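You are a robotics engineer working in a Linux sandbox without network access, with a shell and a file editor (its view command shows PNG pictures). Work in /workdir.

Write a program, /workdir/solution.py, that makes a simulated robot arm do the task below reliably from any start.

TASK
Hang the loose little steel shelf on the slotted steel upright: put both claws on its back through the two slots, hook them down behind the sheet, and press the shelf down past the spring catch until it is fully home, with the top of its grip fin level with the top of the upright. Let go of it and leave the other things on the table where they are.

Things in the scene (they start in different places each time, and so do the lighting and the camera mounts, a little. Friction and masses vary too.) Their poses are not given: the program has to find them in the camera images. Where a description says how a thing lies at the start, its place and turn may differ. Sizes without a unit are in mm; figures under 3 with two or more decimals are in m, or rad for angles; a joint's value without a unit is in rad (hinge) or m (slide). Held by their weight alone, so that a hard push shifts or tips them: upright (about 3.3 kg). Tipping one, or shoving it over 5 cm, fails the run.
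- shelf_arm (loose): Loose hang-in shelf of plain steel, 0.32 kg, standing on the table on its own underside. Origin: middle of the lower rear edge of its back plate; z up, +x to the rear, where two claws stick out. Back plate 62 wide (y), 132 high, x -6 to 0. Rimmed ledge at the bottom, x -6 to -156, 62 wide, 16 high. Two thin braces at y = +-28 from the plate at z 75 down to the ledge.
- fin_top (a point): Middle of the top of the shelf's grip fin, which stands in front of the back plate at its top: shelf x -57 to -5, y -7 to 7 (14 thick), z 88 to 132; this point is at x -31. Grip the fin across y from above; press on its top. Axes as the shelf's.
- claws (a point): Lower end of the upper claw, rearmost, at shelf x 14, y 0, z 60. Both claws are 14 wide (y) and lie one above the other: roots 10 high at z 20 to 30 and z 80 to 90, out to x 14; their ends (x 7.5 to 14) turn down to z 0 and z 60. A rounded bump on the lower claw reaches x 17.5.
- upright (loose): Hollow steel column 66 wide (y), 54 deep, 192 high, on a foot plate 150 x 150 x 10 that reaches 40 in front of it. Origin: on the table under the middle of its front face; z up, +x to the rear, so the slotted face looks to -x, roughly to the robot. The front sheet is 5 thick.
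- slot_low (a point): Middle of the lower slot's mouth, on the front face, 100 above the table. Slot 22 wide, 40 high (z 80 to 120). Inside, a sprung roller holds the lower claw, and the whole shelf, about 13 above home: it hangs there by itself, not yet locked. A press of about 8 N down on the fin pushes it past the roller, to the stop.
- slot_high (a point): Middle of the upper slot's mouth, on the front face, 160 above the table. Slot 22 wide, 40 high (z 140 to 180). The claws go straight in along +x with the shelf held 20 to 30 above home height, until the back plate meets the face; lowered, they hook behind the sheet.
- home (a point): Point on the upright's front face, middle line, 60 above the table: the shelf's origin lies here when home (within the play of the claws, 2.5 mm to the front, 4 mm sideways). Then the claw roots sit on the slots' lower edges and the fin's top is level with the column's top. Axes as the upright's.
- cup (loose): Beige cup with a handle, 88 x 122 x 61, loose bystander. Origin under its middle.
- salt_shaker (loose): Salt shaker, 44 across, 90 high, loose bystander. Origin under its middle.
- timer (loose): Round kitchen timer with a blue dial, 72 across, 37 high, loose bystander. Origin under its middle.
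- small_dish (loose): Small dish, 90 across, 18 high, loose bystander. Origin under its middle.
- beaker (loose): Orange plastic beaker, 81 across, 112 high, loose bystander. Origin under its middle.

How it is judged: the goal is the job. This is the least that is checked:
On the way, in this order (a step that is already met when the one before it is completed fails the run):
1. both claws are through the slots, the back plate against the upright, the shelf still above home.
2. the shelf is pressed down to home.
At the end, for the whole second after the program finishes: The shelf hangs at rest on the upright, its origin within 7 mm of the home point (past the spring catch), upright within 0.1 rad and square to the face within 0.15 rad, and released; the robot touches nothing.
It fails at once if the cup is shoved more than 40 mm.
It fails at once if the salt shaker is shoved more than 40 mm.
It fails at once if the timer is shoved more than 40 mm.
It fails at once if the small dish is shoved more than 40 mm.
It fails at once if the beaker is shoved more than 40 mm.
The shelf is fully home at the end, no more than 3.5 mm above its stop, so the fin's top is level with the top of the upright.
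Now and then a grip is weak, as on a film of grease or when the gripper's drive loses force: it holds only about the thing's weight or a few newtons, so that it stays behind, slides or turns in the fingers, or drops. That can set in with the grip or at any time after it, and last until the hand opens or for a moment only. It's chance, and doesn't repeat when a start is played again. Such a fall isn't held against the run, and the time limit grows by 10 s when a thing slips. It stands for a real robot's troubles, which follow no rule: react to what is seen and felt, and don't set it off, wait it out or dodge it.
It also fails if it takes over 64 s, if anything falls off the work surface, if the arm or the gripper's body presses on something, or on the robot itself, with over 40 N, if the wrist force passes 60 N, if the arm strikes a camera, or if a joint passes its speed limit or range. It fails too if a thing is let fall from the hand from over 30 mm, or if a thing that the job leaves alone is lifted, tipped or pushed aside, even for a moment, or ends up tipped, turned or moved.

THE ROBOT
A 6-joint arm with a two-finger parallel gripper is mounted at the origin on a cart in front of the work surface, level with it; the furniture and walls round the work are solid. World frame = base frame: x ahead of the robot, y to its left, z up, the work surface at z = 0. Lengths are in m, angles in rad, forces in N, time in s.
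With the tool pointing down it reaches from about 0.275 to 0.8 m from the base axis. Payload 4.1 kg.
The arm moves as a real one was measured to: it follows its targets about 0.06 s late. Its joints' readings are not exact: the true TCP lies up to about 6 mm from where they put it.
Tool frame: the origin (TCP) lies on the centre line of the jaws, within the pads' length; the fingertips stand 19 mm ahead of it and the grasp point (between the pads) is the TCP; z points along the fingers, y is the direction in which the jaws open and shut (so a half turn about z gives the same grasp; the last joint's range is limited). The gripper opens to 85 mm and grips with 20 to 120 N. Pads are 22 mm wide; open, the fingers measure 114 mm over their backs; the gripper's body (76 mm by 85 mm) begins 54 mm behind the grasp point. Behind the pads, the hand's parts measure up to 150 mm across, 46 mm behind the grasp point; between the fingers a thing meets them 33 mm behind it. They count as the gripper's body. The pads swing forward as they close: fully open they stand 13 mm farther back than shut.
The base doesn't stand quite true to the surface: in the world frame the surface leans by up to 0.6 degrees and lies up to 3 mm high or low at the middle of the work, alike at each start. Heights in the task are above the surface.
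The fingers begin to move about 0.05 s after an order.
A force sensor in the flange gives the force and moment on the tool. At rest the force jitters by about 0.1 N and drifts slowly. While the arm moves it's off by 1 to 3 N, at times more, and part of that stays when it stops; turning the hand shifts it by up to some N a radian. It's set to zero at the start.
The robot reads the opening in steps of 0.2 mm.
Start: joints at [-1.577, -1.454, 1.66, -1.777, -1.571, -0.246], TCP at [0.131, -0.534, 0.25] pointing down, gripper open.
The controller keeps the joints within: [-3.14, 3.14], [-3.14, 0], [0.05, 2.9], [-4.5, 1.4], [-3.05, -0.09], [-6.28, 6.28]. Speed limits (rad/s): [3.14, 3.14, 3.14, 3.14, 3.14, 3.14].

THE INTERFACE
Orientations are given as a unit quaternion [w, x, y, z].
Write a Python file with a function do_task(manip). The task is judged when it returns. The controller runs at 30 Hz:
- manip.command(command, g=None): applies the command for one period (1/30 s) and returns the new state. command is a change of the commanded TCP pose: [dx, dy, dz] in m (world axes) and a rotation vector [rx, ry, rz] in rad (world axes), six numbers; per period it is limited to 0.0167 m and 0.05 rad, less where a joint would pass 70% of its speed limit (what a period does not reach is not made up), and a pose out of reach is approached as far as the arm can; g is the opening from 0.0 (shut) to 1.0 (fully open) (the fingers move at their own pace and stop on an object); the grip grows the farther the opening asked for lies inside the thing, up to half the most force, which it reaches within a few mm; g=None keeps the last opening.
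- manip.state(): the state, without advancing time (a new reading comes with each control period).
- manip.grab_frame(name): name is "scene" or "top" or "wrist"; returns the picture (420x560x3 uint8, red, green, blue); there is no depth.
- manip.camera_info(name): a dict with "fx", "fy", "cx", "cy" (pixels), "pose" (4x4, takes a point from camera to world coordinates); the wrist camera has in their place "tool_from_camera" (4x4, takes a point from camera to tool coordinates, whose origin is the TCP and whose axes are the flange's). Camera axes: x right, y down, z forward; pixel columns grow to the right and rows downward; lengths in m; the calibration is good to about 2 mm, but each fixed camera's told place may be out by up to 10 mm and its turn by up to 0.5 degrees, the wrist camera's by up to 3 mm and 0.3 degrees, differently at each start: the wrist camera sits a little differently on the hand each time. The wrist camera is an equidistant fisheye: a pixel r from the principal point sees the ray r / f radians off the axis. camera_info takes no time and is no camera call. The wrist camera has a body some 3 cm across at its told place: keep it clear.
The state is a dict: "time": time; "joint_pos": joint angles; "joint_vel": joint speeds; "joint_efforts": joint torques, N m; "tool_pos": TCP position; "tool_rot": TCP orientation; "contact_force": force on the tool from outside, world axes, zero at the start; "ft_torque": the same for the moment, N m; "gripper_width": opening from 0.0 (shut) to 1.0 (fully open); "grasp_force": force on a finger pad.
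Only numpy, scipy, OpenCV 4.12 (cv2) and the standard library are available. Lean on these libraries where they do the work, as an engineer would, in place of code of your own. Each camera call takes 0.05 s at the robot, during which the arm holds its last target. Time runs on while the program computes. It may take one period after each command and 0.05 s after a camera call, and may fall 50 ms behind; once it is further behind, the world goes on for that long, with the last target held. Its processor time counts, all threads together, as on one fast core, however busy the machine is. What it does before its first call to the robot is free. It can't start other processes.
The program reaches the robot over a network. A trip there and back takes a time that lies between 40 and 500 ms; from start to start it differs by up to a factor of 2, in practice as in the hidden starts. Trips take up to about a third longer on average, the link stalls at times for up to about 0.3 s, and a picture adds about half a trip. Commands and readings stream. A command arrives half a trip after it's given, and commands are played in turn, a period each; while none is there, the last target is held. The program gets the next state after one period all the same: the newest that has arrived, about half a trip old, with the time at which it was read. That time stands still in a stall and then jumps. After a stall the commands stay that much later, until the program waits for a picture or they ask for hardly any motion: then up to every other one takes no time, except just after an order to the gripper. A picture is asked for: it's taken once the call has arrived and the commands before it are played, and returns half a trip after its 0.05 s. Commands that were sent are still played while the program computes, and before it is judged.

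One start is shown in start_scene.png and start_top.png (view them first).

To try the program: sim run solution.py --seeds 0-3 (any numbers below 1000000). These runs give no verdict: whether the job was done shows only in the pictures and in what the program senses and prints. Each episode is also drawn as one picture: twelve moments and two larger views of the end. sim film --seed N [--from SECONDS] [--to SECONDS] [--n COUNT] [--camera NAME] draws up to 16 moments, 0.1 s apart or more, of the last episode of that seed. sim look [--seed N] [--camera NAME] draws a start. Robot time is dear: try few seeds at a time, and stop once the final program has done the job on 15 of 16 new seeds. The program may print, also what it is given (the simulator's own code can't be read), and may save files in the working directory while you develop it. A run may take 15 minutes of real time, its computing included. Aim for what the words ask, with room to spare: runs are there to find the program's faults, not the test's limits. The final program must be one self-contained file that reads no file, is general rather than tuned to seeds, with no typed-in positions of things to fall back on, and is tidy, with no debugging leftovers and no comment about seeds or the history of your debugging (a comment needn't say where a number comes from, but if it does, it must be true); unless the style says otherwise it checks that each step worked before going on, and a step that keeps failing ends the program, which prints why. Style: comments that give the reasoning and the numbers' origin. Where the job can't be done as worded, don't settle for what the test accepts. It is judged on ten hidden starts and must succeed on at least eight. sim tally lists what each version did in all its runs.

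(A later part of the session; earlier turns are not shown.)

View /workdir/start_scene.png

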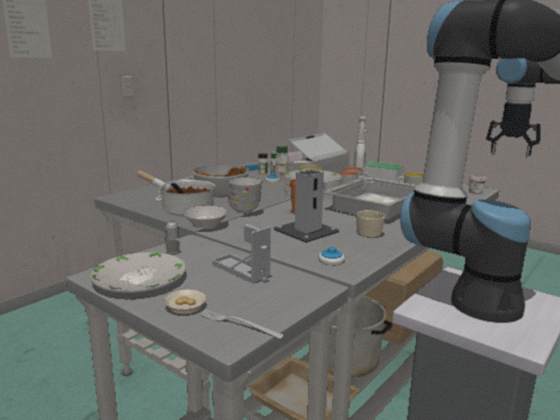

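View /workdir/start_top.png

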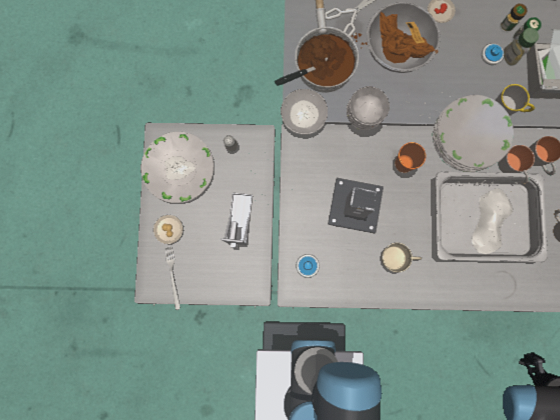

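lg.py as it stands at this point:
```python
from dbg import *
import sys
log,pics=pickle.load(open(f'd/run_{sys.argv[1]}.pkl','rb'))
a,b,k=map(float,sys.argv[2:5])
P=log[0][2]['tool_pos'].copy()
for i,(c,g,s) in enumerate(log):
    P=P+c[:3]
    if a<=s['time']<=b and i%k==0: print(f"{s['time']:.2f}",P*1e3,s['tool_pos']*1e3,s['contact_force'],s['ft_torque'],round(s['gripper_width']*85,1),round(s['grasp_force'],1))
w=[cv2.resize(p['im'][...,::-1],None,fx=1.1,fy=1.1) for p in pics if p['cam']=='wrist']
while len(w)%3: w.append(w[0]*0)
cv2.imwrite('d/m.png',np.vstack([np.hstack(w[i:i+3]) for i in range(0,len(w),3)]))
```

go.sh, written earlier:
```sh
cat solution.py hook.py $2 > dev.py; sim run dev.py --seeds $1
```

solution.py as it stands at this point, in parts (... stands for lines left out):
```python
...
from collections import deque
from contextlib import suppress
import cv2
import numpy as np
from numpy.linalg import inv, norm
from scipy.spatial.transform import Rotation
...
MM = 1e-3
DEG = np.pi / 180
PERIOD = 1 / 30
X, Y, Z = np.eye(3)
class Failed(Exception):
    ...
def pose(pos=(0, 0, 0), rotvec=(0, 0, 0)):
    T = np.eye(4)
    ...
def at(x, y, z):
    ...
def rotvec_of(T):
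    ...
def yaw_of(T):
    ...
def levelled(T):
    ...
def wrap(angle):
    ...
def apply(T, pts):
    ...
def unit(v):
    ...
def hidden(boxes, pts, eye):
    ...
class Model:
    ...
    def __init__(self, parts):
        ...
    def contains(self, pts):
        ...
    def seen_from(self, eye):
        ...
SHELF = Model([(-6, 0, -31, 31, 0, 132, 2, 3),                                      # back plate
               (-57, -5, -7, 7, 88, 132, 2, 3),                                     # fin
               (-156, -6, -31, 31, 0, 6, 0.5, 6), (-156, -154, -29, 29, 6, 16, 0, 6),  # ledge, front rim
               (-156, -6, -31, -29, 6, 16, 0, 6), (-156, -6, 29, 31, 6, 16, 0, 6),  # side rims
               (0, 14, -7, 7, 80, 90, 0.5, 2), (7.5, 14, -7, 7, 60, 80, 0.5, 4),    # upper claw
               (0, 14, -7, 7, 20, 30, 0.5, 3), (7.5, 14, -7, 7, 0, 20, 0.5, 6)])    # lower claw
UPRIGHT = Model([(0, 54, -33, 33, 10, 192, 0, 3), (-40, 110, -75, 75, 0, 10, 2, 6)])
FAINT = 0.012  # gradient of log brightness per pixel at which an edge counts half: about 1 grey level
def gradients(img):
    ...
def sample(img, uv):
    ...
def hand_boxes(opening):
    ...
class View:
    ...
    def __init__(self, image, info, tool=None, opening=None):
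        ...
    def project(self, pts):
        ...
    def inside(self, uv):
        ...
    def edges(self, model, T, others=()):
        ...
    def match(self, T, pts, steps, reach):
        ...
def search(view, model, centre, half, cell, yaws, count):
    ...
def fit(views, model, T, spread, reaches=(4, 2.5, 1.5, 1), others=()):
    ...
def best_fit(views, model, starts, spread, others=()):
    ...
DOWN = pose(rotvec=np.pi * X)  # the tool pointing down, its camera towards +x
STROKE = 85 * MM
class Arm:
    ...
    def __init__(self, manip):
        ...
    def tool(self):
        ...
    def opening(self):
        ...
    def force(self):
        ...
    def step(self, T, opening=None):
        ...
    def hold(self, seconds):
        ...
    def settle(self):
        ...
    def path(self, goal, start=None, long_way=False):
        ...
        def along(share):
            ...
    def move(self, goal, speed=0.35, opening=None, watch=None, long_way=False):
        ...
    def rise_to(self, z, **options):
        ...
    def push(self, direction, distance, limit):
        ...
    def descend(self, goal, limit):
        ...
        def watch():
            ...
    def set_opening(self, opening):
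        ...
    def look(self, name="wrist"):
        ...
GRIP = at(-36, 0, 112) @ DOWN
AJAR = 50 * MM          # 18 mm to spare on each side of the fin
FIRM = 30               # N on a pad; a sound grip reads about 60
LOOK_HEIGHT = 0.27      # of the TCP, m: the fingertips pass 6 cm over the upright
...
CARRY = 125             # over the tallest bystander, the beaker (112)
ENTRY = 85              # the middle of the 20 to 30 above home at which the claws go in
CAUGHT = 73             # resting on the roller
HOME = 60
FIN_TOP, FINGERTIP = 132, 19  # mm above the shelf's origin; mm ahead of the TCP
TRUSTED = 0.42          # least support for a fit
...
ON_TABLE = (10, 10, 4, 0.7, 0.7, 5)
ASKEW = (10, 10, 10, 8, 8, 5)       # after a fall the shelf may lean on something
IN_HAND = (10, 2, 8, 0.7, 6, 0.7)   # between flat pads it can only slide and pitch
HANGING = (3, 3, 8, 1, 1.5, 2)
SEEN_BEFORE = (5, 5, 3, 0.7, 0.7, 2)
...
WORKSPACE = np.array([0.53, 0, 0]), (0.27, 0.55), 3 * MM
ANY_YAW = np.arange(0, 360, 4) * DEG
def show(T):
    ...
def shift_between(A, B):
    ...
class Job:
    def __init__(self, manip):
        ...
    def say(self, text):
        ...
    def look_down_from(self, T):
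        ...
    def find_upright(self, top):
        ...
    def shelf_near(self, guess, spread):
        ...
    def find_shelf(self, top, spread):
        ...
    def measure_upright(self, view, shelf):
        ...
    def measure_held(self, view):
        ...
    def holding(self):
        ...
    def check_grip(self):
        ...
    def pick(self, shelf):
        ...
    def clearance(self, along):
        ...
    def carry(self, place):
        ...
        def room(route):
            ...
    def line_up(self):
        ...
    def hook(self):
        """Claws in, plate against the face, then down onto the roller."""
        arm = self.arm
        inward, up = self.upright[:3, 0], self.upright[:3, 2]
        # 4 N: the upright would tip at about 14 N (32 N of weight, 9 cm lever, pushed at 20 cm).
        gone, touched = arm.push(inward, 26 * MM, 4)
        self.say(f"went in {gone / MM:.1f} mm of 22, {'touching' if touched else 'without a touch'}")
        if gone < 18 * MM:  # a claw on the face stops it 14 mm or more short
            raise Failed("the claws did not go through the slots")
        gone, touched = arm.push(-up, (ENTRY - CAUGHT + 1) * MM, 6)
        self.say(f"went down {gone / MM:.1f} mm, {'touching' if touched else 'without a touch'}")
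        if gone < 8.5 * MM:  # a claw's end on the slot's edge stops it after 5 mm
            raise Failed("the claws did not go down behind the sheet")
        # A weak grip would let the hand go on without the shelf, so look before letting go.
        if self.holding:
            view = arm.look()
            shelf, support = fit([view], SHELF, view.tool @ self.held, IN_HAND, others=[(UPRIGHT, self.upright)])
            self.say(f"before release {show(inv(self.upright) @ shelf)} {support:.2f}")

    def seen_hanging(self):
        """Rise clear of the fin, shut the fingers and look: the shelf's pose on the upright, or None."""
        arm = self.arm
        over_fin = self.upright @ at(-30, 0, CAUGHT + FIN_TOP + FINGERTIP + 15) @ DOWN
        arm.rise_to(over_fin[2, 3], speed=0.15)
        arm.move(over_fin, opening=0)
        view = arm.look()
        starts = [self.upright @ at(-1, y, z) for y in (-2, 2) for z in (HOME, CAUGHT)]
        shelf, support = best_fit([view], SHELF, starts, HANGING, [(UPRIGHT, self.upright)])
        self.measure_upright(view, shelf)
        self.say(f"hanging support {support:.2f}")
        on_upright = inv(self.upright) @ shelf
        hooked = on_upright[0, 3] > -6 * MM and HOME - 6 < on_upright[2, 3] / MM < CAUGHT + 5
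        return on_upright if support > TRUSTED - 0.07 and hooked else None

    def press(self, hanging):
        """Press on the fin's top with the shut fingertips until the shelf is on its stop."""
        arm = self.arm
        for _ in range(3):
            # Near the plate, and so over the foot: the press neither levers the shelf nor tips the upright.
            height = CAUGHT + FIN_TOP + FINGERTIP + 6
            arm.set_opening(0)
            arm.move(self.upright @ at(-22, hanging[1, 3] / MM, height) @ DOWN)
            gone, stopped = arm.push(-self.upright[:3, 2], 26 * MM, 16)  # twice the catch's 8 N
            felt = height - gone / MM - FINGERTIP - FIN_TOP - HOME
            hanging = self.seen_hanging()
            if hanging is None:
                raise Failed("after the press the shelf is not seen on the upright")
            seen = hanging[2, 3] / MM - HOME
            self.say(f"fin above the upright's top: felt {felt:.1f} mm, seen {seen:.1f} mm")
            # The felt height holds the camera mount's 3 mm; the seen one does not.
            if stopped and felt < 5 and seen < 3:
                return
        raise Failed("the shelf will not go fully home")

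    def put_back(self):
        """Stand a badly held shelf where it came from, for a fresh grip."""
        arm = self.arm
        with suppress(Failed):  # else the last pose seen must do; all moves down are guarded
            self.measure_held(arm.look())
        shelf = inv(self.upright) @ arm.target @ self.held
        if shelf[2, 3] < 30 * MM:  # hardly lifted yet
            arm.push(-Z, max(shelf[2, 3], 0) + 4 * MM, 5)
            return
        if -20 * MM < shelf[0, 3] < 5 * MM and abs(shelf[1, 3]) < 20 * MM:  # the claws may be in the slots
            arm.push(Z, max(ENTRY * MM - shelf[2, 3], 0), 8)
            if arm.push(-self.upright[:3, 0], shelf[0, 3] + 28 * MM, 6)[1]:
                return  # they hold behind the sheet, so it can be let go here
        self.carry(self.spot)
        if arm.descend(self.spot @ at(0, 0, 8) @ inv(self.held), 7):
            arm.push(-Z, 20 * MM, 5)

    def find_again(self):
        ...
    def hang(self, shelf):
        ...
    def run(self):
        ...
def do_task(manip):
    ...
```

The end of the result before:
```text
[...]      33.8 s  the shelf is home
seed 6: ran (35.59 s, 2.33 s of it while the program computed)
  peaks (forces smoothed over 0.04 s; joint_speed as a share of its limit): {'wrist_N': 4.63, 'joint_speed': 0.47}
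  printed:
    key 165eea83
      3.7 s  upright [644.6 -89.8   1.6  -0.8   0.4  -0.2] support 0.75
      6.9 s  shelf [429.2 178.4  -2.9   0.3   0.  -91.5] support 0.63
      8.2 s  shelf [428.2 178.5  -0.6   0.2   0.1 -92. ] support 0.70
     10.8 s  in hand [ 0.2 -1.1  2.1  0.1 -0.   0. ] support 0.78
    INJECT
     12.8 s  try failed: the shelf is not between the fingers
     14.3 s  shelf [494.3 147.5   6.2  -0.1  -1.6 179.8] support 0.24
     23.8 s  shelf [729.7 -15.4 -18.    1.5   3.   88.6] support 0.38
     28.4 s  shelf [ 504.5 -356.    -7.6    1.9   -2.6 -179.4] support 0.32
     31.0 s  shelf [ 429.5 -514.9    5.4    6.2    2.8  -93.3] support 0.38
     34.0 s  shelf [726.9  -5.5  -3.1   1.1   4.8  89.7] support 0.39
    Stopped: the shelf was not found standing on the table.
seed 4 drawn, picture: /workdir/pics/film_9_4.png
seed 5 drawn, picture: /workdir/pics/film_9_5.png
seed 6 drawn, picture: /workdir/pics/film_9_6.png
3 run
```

```bash
cd /workdir; sim film --seed 6 --from 12 --to 13.6 --n 12; python3 lg.py 165eea83 0 0 1; cp d/m.png d/m6.png;  python3 lg.py 1774b088 0 0 1
```

View /workdir/d/m6.png

View /workdir/pics/film_9_6.png

View /workdir/d/m.png

```text
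picture: /workdir/pics/part_0_6.png
```

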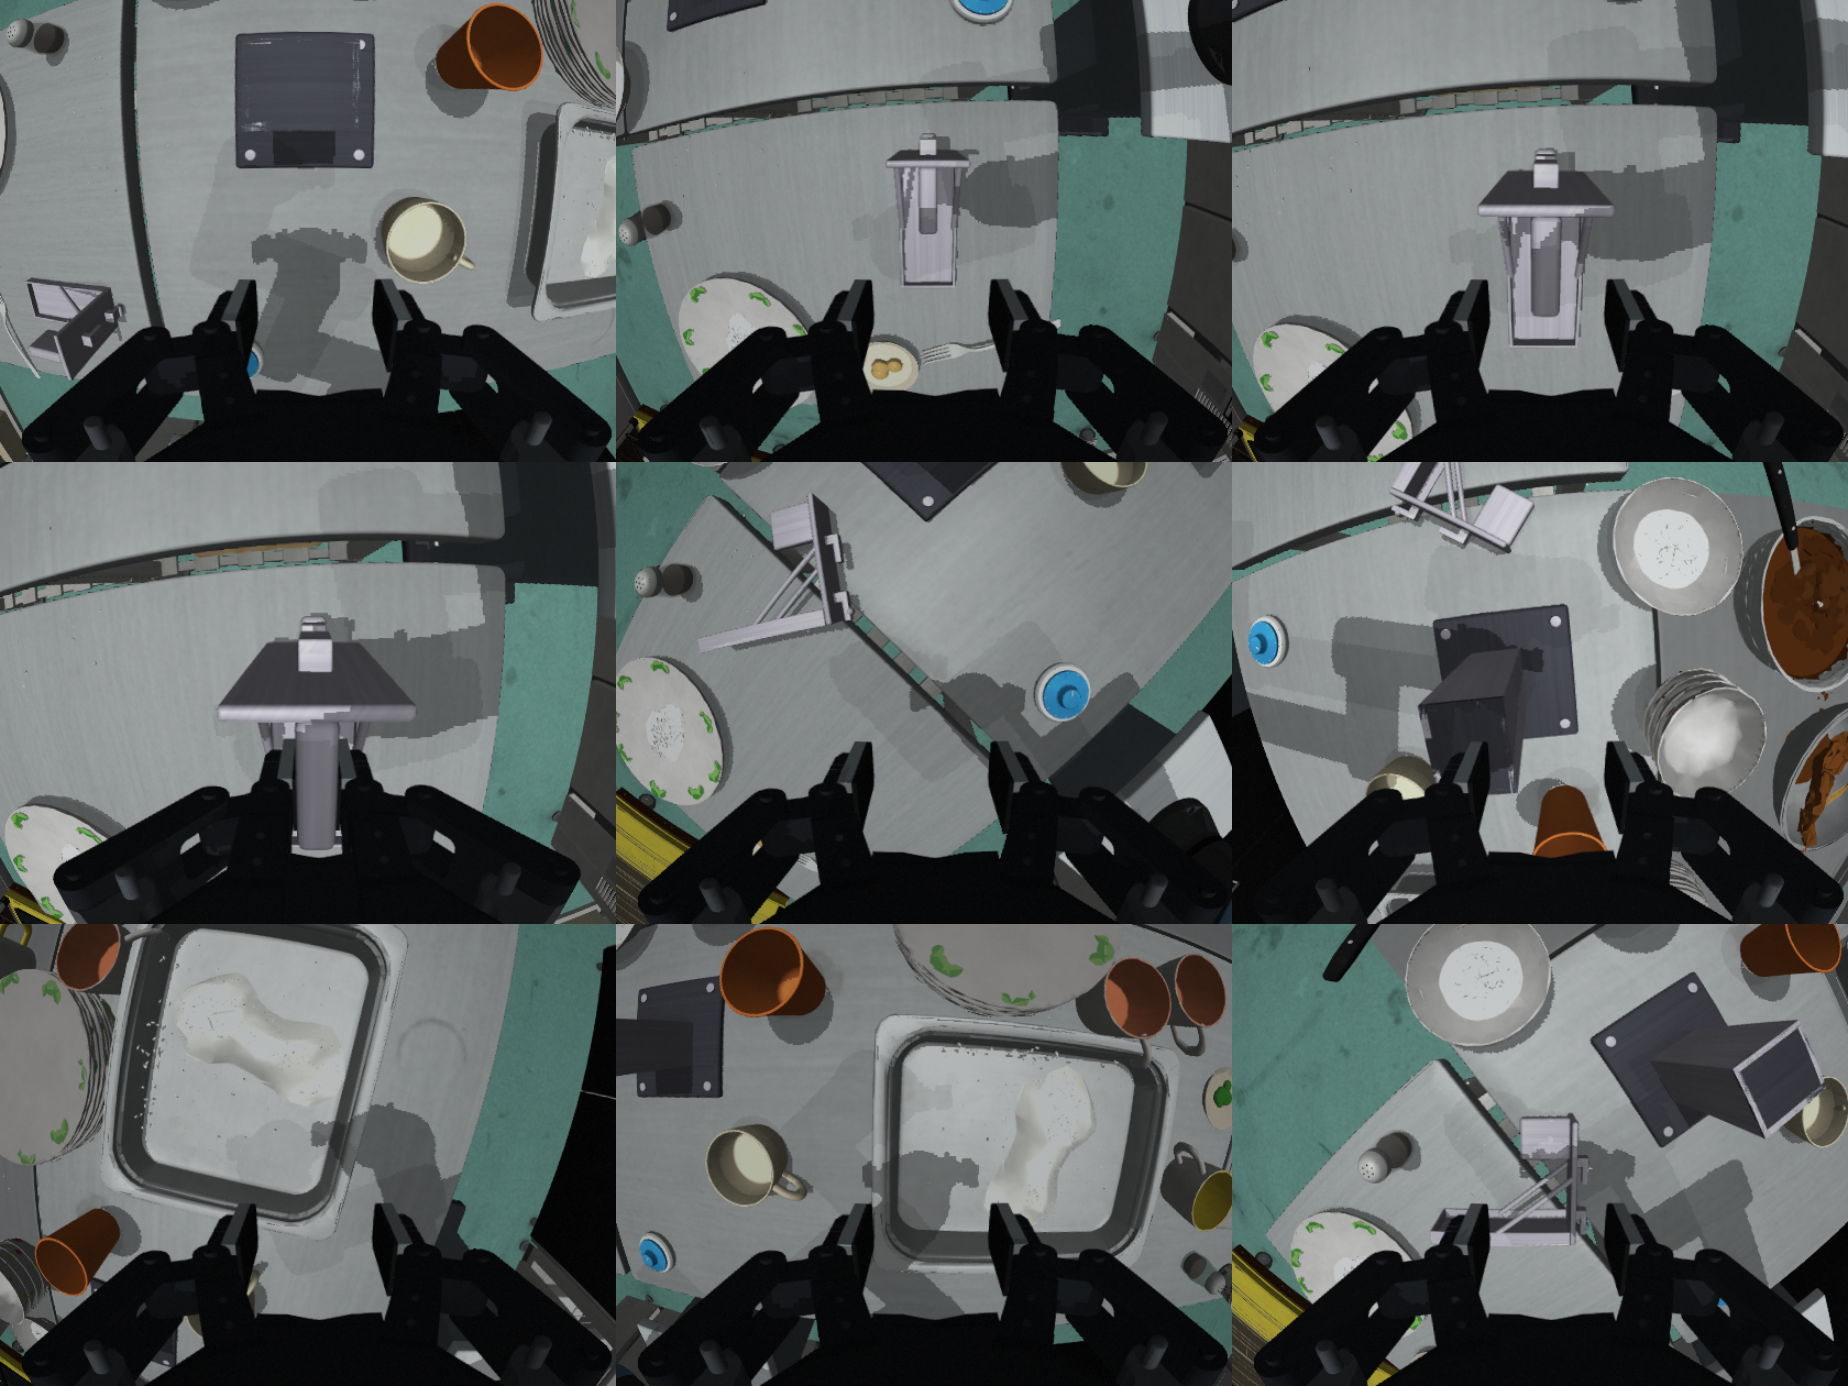

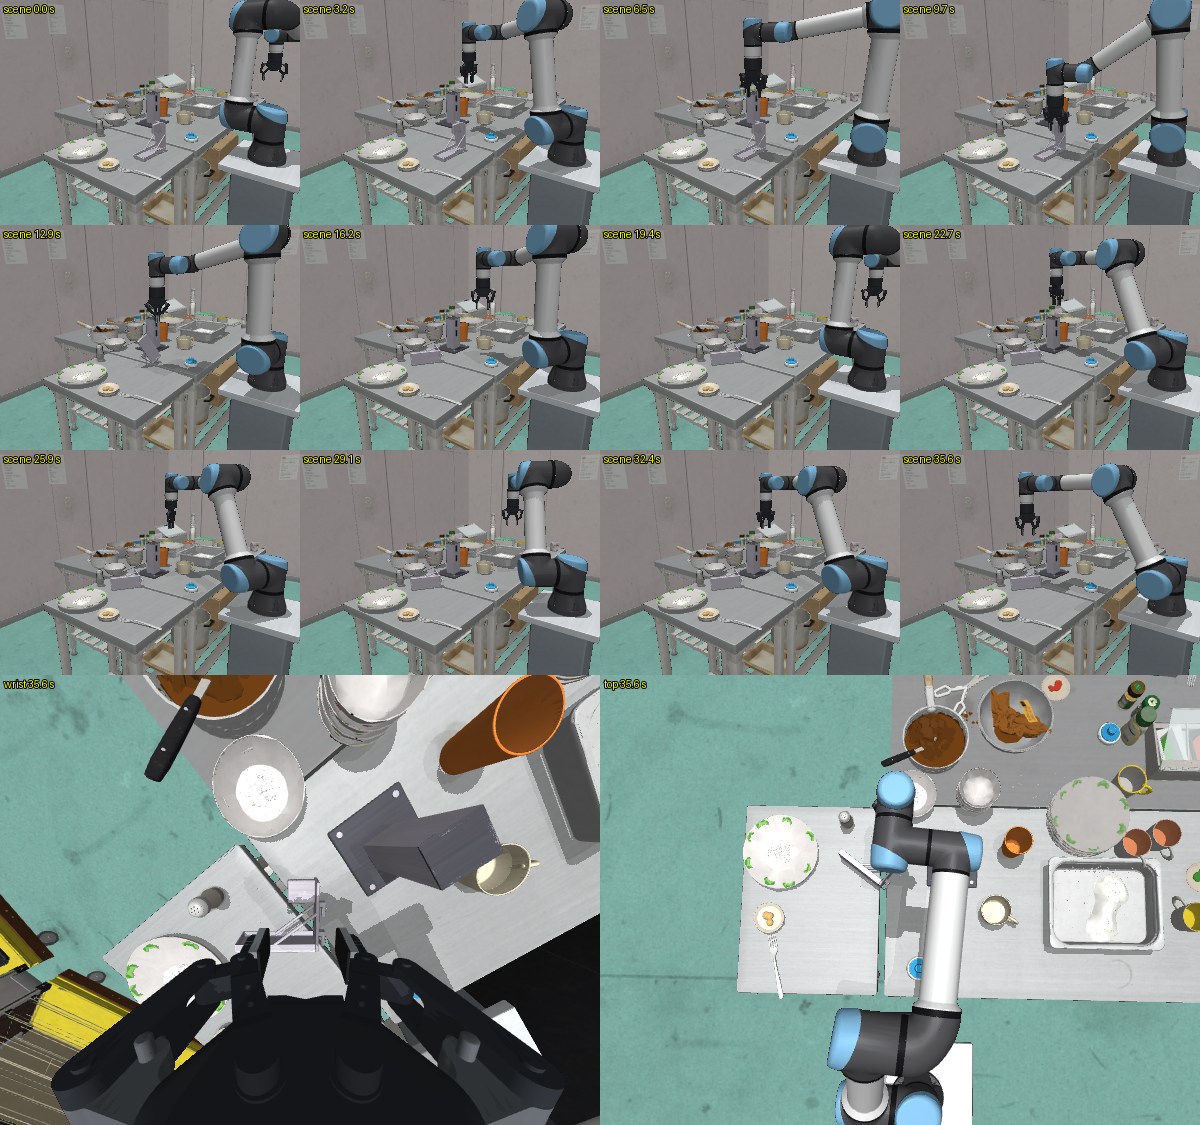

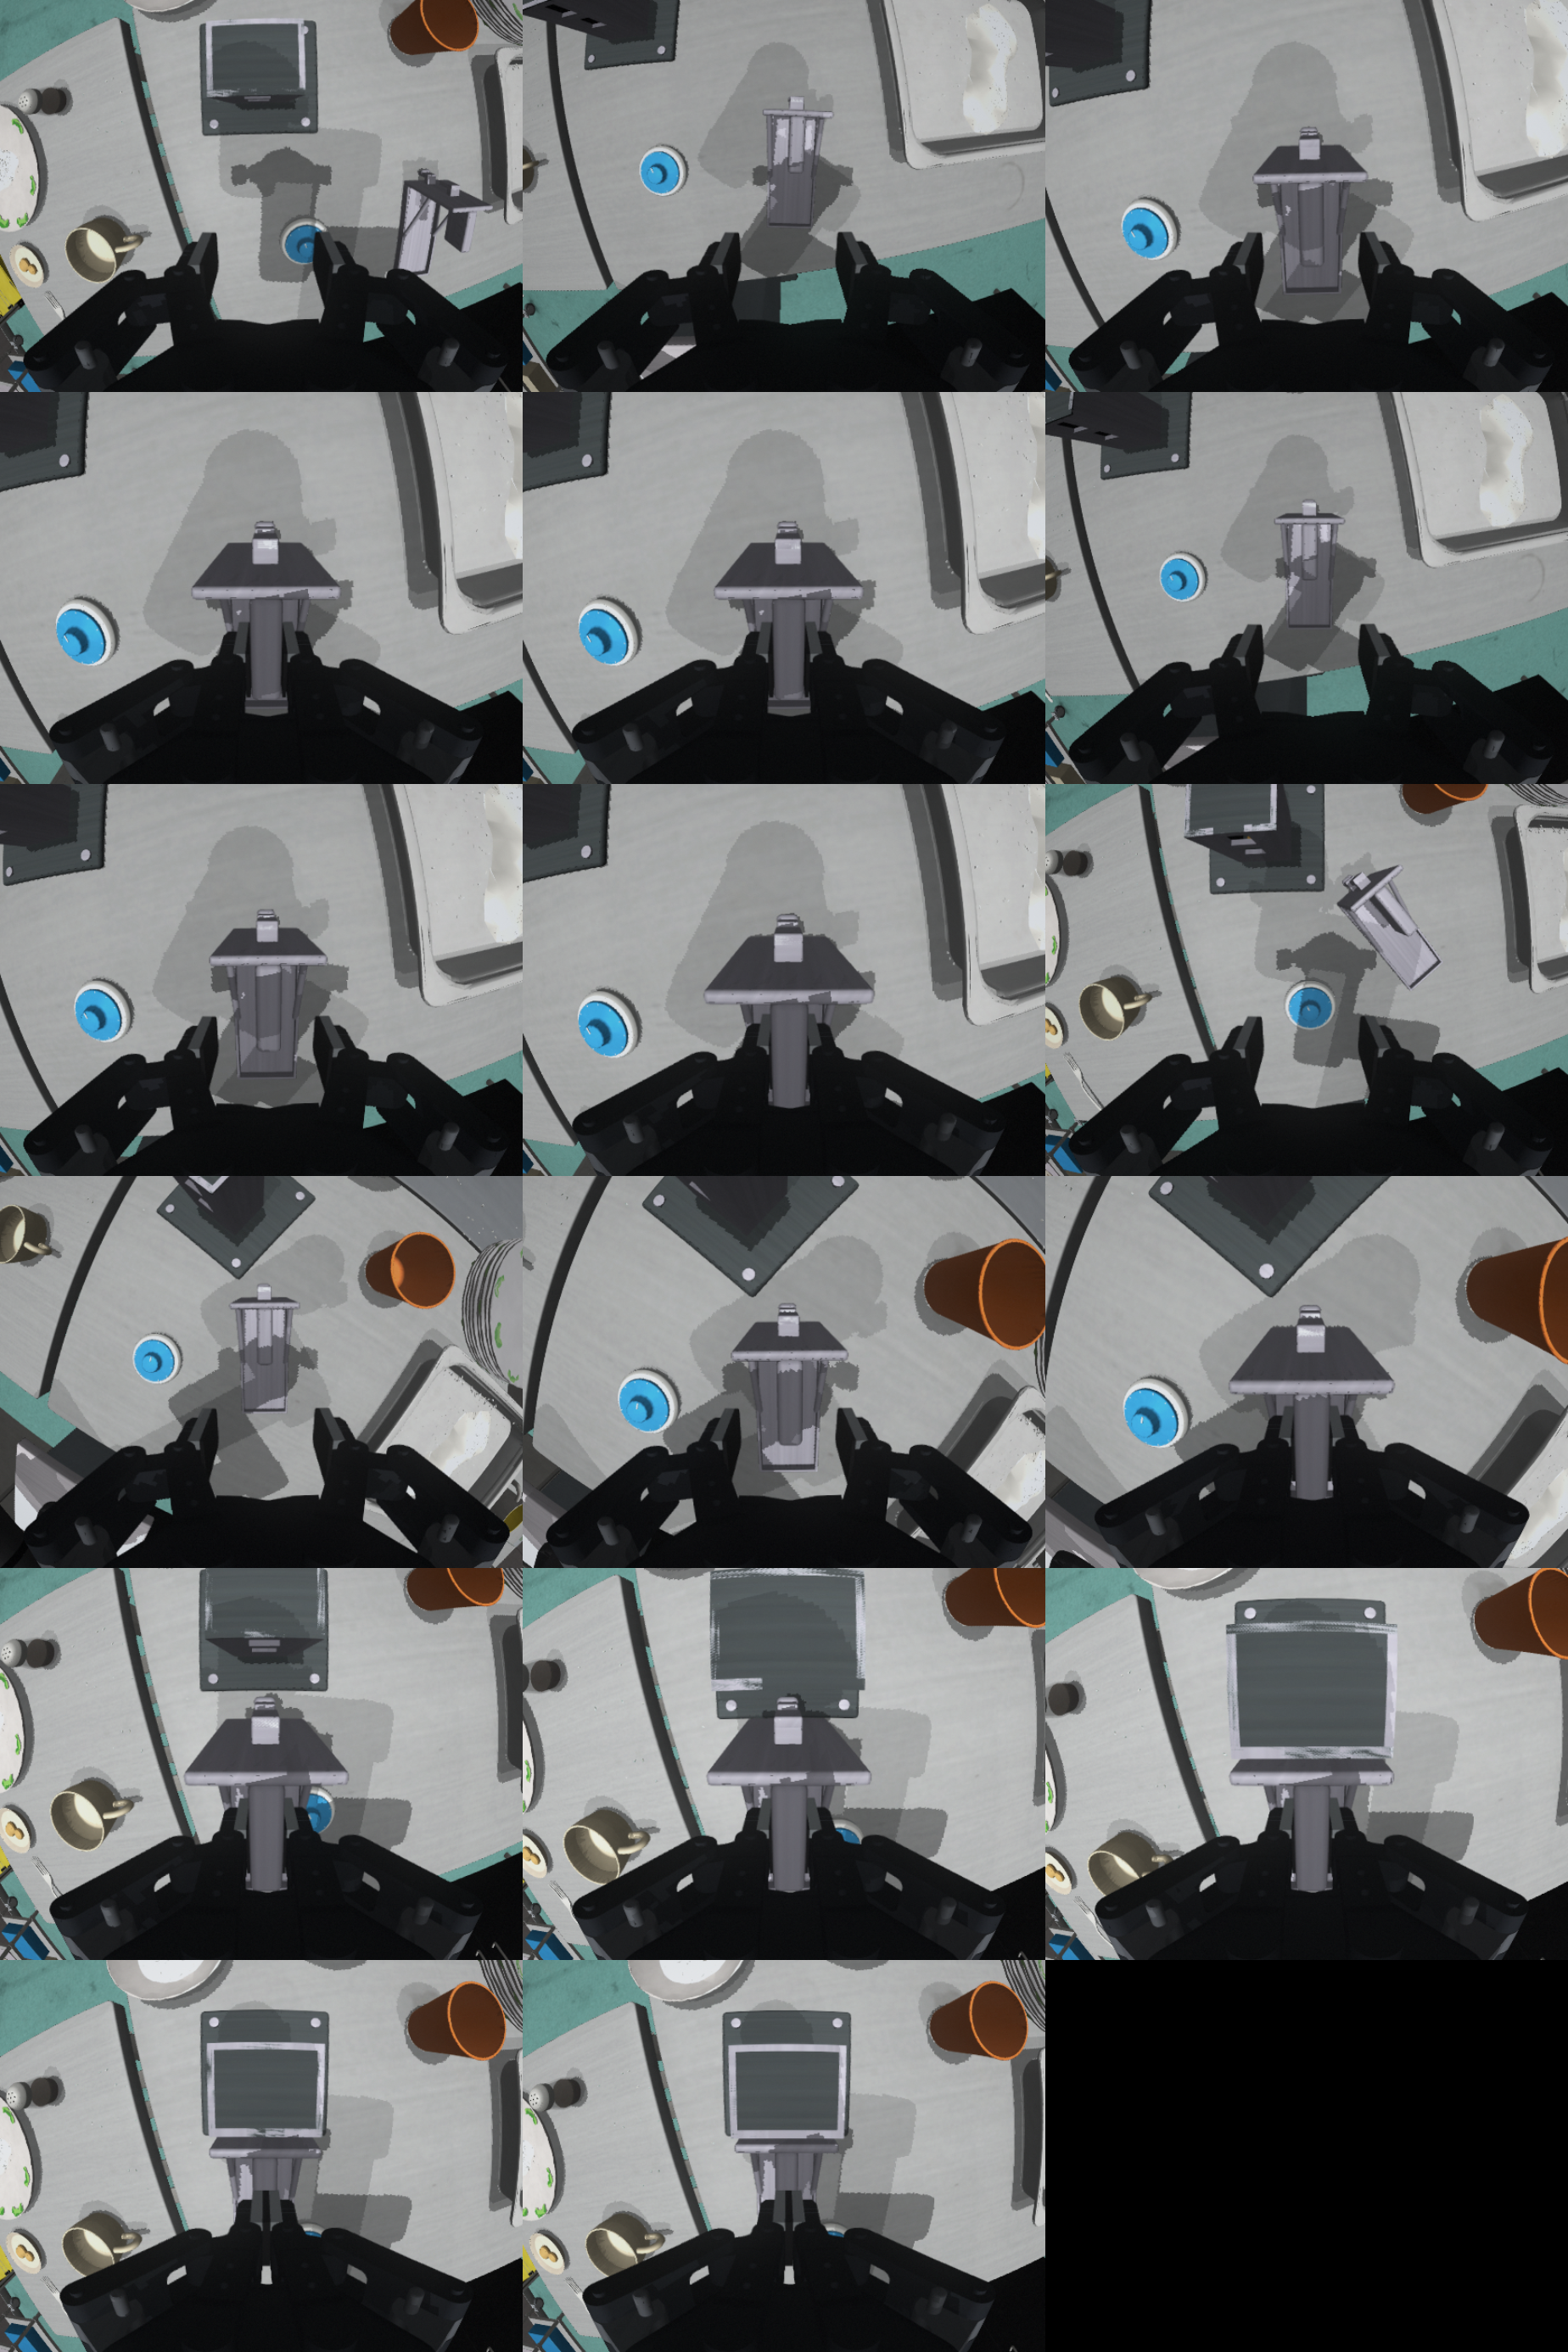

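```bash
cd /workdir; cat > ed.py <<'E'
s=open('solution.py').read()
def rep(a,b):
    global s
    assert a in s,a
    s=s.replace(a,b)
rep('''            self.say(f"before release {show(inv(self.upright) @ shelf)} {support:.2f}")
''','''            on_upright = inv(self.upright) @ shelf
            x, _, z = apply(on_upright, FIN_TOP * MM * Z) / MM  # of the plate's top: the column hides the rest
            self.say(f"before release {x:.1f} {z:.1f} {show(on_upright)} {support:.2f}")
            if support < TRUSTED or x < -5 or z > FIN_TOP + CAUGHT + 4 or norm(rotvec_of(on_upright)) > 7 * DEG:
                raise Failed("the shelf did not follow the hand onto the upright")
''')
a=s.index('    def press(');b=s.index('    def put_back')
s=s[:a]+'''    def feel_down(self, x, y, height, limit):
        """Lower the shut fingertips at x, y of the upright, from height (all mm), until they bear
        with limit; returns the height at which they did."""
        arm = self.arm
        start = self.upright @ at(x, y, height + FINGERTIP) @ DOWN
        safe = (self.upright @ at(0, 0, CAUGHT + FIN_TOP + 7 + FINGERTIP))[2, 3]
        if arm.target[2, 3] < safe - MM:
            arm.rise_to(safe)
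        arm.move(pose((safe - start[2, 3]) * Z) @ start)
        if start[2, 3] < safe - MM:
            arm.move(start)
        gone, touched = arm.push(-self.upright[:3, 2], (height - HOME - FIN_TOP + 8) * MM, limit)
        if not touched:
            raise Failed("the fingertips met nothing where they were to press")
        return (inv(self.upright) @ arm.target)[2, 3] / MM - FINGERTIP

    def press(self, hanging):
        """Press on the fin's top until it is level with the upright's. Both are felt with the same
        fingertips, which measures the step between them better than the camera can."""
        self.arm.set_opening(0)
        top = self.feel_down(27, 26, HOME + FIN_TOP + 7, 4)  # over the column's side wall
        for _ in range(3):
            # Near the plate and over the foot, so that the press neither levers the shelf out nor
            # tips the upright; 16 N is twice what the catch needs.
            proud = self.feel_down(-22, hanging[1, 3] / MM, CAUGHT + FIN_TOP + 7, 16) - top
            hanging = self.seen_hanging()
            if hanging is None:
                raise Failed("after the press the shelf is not seen on the upright")
            # The look tells that it stayed down when the fingers left.
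            seen = hanging[2, 3] / MM - HOME
            self.say(f"fin above the upright's top: {proud:.1f} mm felt, {seen:.1f} mm seen")
            if abs(proud) < 1.5 and seen < 5:
                return
        raise Failed("the shelf will not go fully home")

'''+s[b:]
rep("gone, touched = arm.push(-self.upright[:3, 2], (height - HOME - FIN_TOP + 8) * MM, limit)","_, touched = arm.push(-self.upright[:3, 2], (height - HOME - FIN_TOP + 8) * MM, limit)")
open('solution.py','w').write(s)
E
python3 ed.py; bash go.sh 7-14 | grep -v picture
```

```text
seed 7: ran (27.24 s, 0.92 s of it while the program computed)
  peaks (forces smoothed over 0.04 s; joint_speed as a share of its limit): {'wrist_N': 23.55, 'joint_speed': 0.21}
  printed:
    key 174bb0b3
      3.5 s  upright [622.4 -93.1  -1.   -0.    0.4   6.6] support 0.81
      6.0 s  shelf [505.1 226.5  -3.2   0.    0.4  12.4] support 0.57
      7.2 s  shelf [505.8 226.2  -1.7   0.2   0.4  12.5] support 0.64
      9.7 s  in hand [ 0.4  0.3  1.4 -0.2  0.1  0.2] support 0.75
     13.1 s  in hand [ 0.4  0.3  1.4 -0.1  0.1  0.1] support 0.73
     13.1 s  upright [622.7 -92.9  -0.5   0.1   0.4   6.7] support 0.84; shelf to it [-55.5   0.2 124.2   0.    0.1  -0.2]
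     13.9 s  in hand [ 0.2  0.3  2.1 -0.2  0.2  0.2] support 0.76
     13.9 s  upright [623.2 -93.2  -0.4   0.1   0.3   6.8] support 0.83; shelf to it [-28.7   0.5  85.2  -0.1   0.3   0. ]
     16.3 s  went in 22.4 mm of 22, touching
     17.7 s  went down 12.4 mm, touching
     18.1 s  before release 0.0 204.0 [-0.4 -0.1 72.  -0.1  0.2  0.2] 0.70
     19.5 s  upright [623.8 -93.7   0.1   0.1   0.5   6.7] support 0.90; shelf to it [-2.2 -0.7 70.8 -0.6 -0.7  0.1]
     19.5 s  hanging support 0.60
     25.2 s  upright [623.7 -93.7  -0.3   0.1   0.5   6.7] support 0.82; shelf to it [-2.  -0.7 58.4 -0.5 -0.8  0.2]
     25.2 s  hanging support 0.61
     25.2 s  fin above the upright's top: -1.2 mm felt, -1.6 mm seen
     25.9 s  the shelf is home
seed 8: ran (28.12 s, 0.88 s of it while the program computed)
  peaks (forces smoothed over 0.04 s; joint_speed as a share of its limit): {'wrist_N': 23.97, 'joint_speed': 0.2}
  printed:
    key 15f03f5b
      3.2 s  upright [ 583.2 -157.7    0.5   -0.2    0.4  -10.7] support 0.77
      6.0 s  shelf [531.4 285.   -1.6   0.    0.3  27.7] support 0.63
      7.2 s  shelf [531.8 284.7  -1.4  -0.1   0.3  27.5] support 0.70
      9.8 s  in hand [ 0.3  0.4  0.6 -0.1 -0.  -0.1] support 0.75
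     13.8 s  in hand [ 0.2  0.4  1.2 -0.1  0.1 -0.2] support 0.74
     13.8 s  upright [ 583.4 -157.7   -0.6    0.     0.4  -10.7] support 0.82; shelf to it [-55.6   0.4 126.4  -0.2   0.1  -0.2]
     14.7 s  in hand [ 0.2  0.3  1.3 -0.1  0.1 -0.2] support 0.75
     14.7 s  upright [ 584.1 -157.9   -0.2   -0.     0.2  -10.6] support 0.75; shelf to it [-28.7   0.1  84.4   0.    0.2  -0. ]
     17.1 s  went in 22.5 mm of 22, touching
     18.4 s  went down 12.7 mm, without a touch
     18.8 s  before release 0.1 203.6 [ 0.9 -0.2 71.6 -0.1 -0.3 -0. ] 0.74
     20.2 s  upright [ 584.8 -158.5   -0.6   -0.1    0.4  -10.7] support 0.82; shelf to it [-2.2  1.8 70.8  0.8 -0.8 -0.1]
     20.2 s  hanging support 0.60
     26.1 s  upright [ 584.7 -158.4   -0.7   -0.1    0.3  -10.7] support 0.71; shelf to it [-1.7 -1.  58.6 -0.4 -0.7  0.1]
     26.1 s  hanging support 0.62
     26.1 s  fin above the upright's top: -1.1 mm felt, -1.4 mm seen
     26.7 s  the shelf is home
seed 9: ran (27.53 s, 0.91 s of it while the program computed)
  peaks (forces smoothed over 0.04 s; joint_speed as a share of its limit): {'wrist_N': 23.69, 'joint_speed': 0.22}
  printed:
    key 16050b3f
      3.8 s  upright [614.9 -33.5  -0.3   1.6   0.2   9.1] support 0.74
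      6.0 s  shelf [448.5 193.4  -4.   -0.5   0.2  11.8] support 0.62
      7.2 s  shelf [448.9 193.9  -1.    0.1   0.1  12.1] support 0.68
      9.7 s  in hand [ 0.1 -1.5  1.   0.1  0.  -0.2] support 0.76
     12.7 s  in hand [ 0.  -1.6  0.6  0.   0.1 -0.1] support 0.77
     12.7 s  upright [614.8 -32.    5.5   2.1  -0.    9.2] support 0.68; shelf to it [-54.8  -0.8 118.9  -0.4   0.3   0. ]
     13.5 s  in hand [ 0.2 -1.6  0.5  0.  -0.1 -0.1] support 0.75
     13.5 s  upright [614.6 -33.1  -2.1   1.1   0.2   8.9] support 0.71; shelf to it [-28.   -0.2  92.    0.9  -0.4   0.2]
     14.1 s  in hand [-0.1 -1.6  0.7  0.   0.1 -0.1] support 0.76
     14.1 s  upright [615.  -32.9  -0.2   0.1   0.    8.9] support 0.78; shelf to it [-28.8  -1.5  83.1   1.    0.3   0.1]
     14.6 s  in hand [-0.2 -1.6  0.9  0.   0.2 -0.1] support 0.76
     14.6 s  upright [614.7 -33.2  -2.1  -0.1   0.1   9. ] support 0.73; shelf to it [-28.1   0.   86.7   0.2   0.   -0.1]
     16.9 s  went in 22.6 mm of 22, touching
     18.1 s  went down 11.3 mm, touching
     18.5 s  before release -0.1 204.9 [ 4.5  0.  73.  -0.  -2.   0. ] 0.77
     19.9 s  upright [616.3 -33.4  -0.4   0.1   0.1   8.9] support 0.74; shelf to it [-2.3 -0.8 70.5 -0.8 -0.7  0.3]
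     19.9 s  hanging support 0.61
     25.5 s  upright [616.2 -33.5  -0.    0.1   0.1   9. ] support 0.83; shelf to it [-1.5  1.9 60.1  0.5 -0.7  0.3]
     25.5 s  hanging support 0.60
     25.5 s  fin above the upright's top: -0.9 mm felt, 0.1 mm seen
     26.2 s  the shelf is home
seed 10: ran (29.93 s, 1.32 s of it while the program computed)
  peaks (forces smoothed over 0.04 s; joint_speed as a share of its limit): {'wrist_N': 22.97, 'joint_speed': 0.21}
  printed:
    key 16c85312
      4.0 s  upright [636.3 -31.4  -2.2   0.3   0.8  -9. ] support 0.65
      6.9 s  shelf [ 345.4 -400.5   -7.6    0.3    0.2  -91.1] support 0.59
      8.2 s  shelf [ 344.9 -400.6   -6.3   -0.     0.4  -91.7] support 0.66
     10.8 s  in hand [ 0.4  1.5  2.8 -0.  -0.   0.1] support 0.71
     15.1 s  in hand [ 0.4  1.7  3.   0.1 -0.   0.1] support 0.70
     15.1 s  upright [636.4 -31.3  -2.8   0.1   0.3  -9. ] support 0.80; shelf to it [-54.3  -0.1 125.9   0.2   0.5  -0.1]
     16.1 s  in hand [0.3 1.6 3.1 0.  0.1 0. ] support 0.70
     16.1 s  upright [636.7 -31.9  -2.3   0.2   0.2  -8.9] support 0.80; shelf to it [-28.6   0.7  84.4  -0.1   0.3  -0.1]
     18.6 s  went in 22.4 mm of 22, touching
     20.1 s  went down 12.5 mm, touching
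     20.5 s  before release -0.4 202.8 [ 4.  -0.6 70.9 -0.2 -1.9  0.1] 0.69
     22.0 s  upright [637.4 -32.2  -1.9   0.2   0.3  -8.9] support 0.78; shelf to it [-2.1 -0.4 71.4 -0.6 -0.8  0.6]
     22.0 s  hanging support 0.58
     27.9 s  upright [637.3 -32.3  -2.2   0.2   0.3  -8.9] support 0.82; shelf to it [-1.7  1.5 62.2  0.4 -0.4 -0.2]
     27.9 s  hanging support 0.55
     27.9 s  fin above the upright's top: -1.1 mm felt, 2.2 mm seen
     28.5 s  the shelf is home
seed 11: ran (26.18 s, 0.88 s of it while the program computed)
  peaks (forces smoothed over 0.04 s; joint_speed as a share of its limit): {'wrist_N': 25.17, 'joint_speed': 0.21}
  printed:
    key 15ee7ad0
      3.4 s  upright [ 584.4 -102.4   -1.6   -1.     0.2   -1.3] support 0.74
      6.1 s  shelf [448.3 303.6  -4.5  -0.    0.5  21.6] support 0.59
      7.3 s  shelf [449.3 302.4  -3.6  -0.3   0.4  20.9] support 0.66
      9.8 s  in hand [ 0.6 -1.4  2.1 -0.1 -0.1  0. ] support 0.73
     13.6 s  in hand [ 0.3 -1.2  0.8 -0.  -0.2 -0.2] support 0.76
     13.6 s  upright [ 584.5 -102.4   -4.6   -0.3    0.4   -0.9] support 0.77; shelf to it [-56.1   2.3 126.2  -0.6  -0.3  -0.6]
     14.4 s  in hand [ 0.5 -1.3  0.8 -0.1 -0.3 -0.2] support 0.75
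     14.4 s  upright [ 584.8 -102.5   -2.    -0.1    0.3   -1. ] support 0.82; shelf to it [-28.1   0.3  82.1  -0.2   0.1   0.1]
     16.6 s  went in 22.1 mm of 22, touching
     17.8 s  went down 12.6 mm, without a touch
     18.1 s  before release -0.1 203.7 [-0.8 -0.  71.7 -0.   0.3 -0.1] 0.75
     19.5 s  upright [ 585.5 -103.2   -1.7   -0.2    0.4   -1.1] support 0.81; shelf to it [-2.5  1.1 66.7  0.3 -1.   0. ]
     19.5 s  hanging support 0.64
     24.8 s  upright [ 585.6 -103.4   -1.2   -0.2    0.4   -1.1] support 0.88; shelf to it [-2.2  0.8 52.1  0.  -0.9 -0.2]
     24.8 s  hanging support 0.59
    Stopped: after the press the shelf is not seen on the upright.
seed 12: ran (25.63 s, 0.81 s of it while the program computed)
  peaks (forces smoothed over 0.04 s; joint_speed as a share of its limit): {'wrist_N': 23.37, 'joint_speed': 0.19}
  printed:
    key 1629125d
      3.9 s  upright [639.6 -27.9   0.8   0.2   0.4  -8.2] support 0.70
      5.5 s  shelf [ 575.3 -188.4   -3.5   -0.2    0.4  -12.5] support 0.61
      6.7 s  shelf [ 575.4 -187.7   -1.8    0.1    0.4  -12.3] support 0.72
      9.2 s  in hand [ 0.8 -0.1  0.3  0.1 -0.3 -0.1] support 0.76
     11.5 s  in hand [ 0.5  0.1  0.4  0.2 -0.1 -0.1] support 0.79
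     11.5 s  upright [639.5 -27.7   0.6   0.3   0.4  -8.3] support 0.81; shelf to it [-55.4  -0.  125.1   0.    0.2   0.1]
     12.4 s  in hand [ 0.4  0.1  0.5  0.2 -0.1 -0.2] support 0.79
     12.4 s  upright [640.  -28.1   1.2   0.2   0.2  -8.2] support 0.82; shelf to it [-28.6   0.3  84.2   0.1   0.2  -0.2]
     14.7 s  went in 22.1 mm of 22, touching
     15.9 s  went down 12.5 mm, without a touch
     16.3 s  before release -0.4 202.6 [ 7.  -0.2 70.9 -0.1 -3.2  0.1] 0.72
     17.7 s  upright [640.5 -28.5   1.6   0.2   0.3  -8.2] support 0.84; shelf to it [-2.1 -0.4 70.4 -0.5 -0.8  0.2]
     17.7 s  hanging support 0.68
     23.6 s  upright [640.4 -28.5   1.2   0.3   0.4  -8.2] support 0.84; shelf to it [-1.7  1.8 58.6  0.4 -0.8  0.4]
     23.6 s  hanging support 0.64
     23.6 s  fin above the upright's top: -1.0 mm felt, -1.4 mm seen
     24.3 s  the shelf is home
seed 13: ran (28.0 s, 0.88 s of it while the program computed)
  peaks (forces smoothed over 0.04 s; joint_speed as a share of its limit): {'wrist_N': 24.85, 'joint_speed': 0.21}
  printed:
    key 176be281
      4.0 s  upright [604.4  12.    0.2  -0.1   0.1  -5.9] support 0.76
      5.8 s  shelf [ 504.2 -174.5   -2.     0.3    0.2  -18.6] support 0.57
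      7.1 s  shelf [ 504.2 -174.9   -1.5    0.2    0.1  -18.2] support 0.59
      9.6 s  in hand [-0.  -1.9  0.3  0.1  0.  -0.1] support 0.62
     12.2 s  in hand [ 0.  -2.   0.7 -0.   0.  -0.2] support 0.68
     12.2 s  upright [604.6  12.3   0.7  -0.1   0.2  -5.9] support 0.74; shelf to it [-55.4  -0.5 124.6  -0.   -0.   -0. ]
     13.1 s  in hand [ 0.  -2.1  0.9 -0.1  0.  -0.1] support 0.71
     13.1 s  upright [604.8  12.5   0.5   0.    0.   -5.8] support 0.64; shelf to it [-28.1  -0.   85.2  -0.2   0.2  -0.1]
     15.7 s  went in 22.5 mm of 22, touching
     17.2 s  went down 12.5 mm, touching
     17.6 s  before release 0.1 204.1 [ 3.8 -0.1 72.1 -0.  -1.6  0. ] 0.67
     19.1 s  upright [605.6  11.6   0.9  -0.    0.2  -5.9] support 0.83; shelf to it [-2.3 -1.1 71.6 -0.7 -0.6 -0. ]
     19.1 s  hanging support 0.56
     25.9 s  upright [605.7  11.7   0.6  -0.    0.2  -5.9] support 0.82; shelf to it [-1.8  1.1 57.2  0.2 -1.  -0. ]
     25.9 s  hanging support 0.57
     25.9 s  fin above the upright's top: -1.1 mm felt, -2.8 mm seen
     26.6 s  the shelf is home
seed 14: ran (28.8 s, 0.91 s of it while the program computed)
  peaks (forces smoothed over 0.04 s; joint_speed as a share of its limit): {'wrist_N': 23.53, 'joint_speed': 0.22}
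  printed:
    key 15f4f23f
      3.6 s  upright [617.4 -78.2  -1.5   0.4   0.2  11.4] support 0.73
      6.0 s  shelf [452.6 178.7  -3.    0.3   0.    4.2] support 0.57
      7.3 s  shelf [452.6 178.6  -2.1   0.8   0.2   4.3] support 0.62
      9.9 s  in hand [ 0.2 -1.1  2.   0.1  0.1 -0. ] support 0.70
     13.2 s  in hand [ 0.2 -0.9  1.8  0.1  0.1 -0.1] support 0.74
     13.2 s  upright [617.6 -78.   -0.7   0.3   0.1  11.3] support 0.83; shelf to it [-55.3  -0.1 123.8   0.2   0.1  -0. ]
     14.1 s  in hand [ 0.2 -0.8  2.4  0.2  0.1 -0. ] support 0.71
     14.1 s  upright [617.9 -78.4  -0.3   0.3   0.1  11.3] support 0.74; shelf to it [-28.3   0.6  84.9   0.1   0.1   0.1]
     16.8 s  went in 22.4 mm of 22, touching
     18.4 s  went down 12.6 mm, touching
     18.8 s  before release -0.0 203.8 [ 1.2  0.2 71.8  0.  -0.5  0.1] 0.69
     20.3 s  upright [618.5 -78.5  -0.1   0.3   0.3  11.4] support 0.87; shelf to it [-2.1  1.8 71.8  0.5 -0.7 -0.5]
     20.3 s  hanging support 0.60
     26.7 s  upright [618.5 -78.6  -0.1   0.3   0.3  11.4] support 0.87; shelf to it [-1.9 -0.7 61.  -0.5 -0.5  0.4]
     26.7 s  hanging support 0.56
     26.7 s  fin above the upright's top: -1.1 mm felt, 1.0 mm seen
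     27.4 s  the shelf is home
8 run
```

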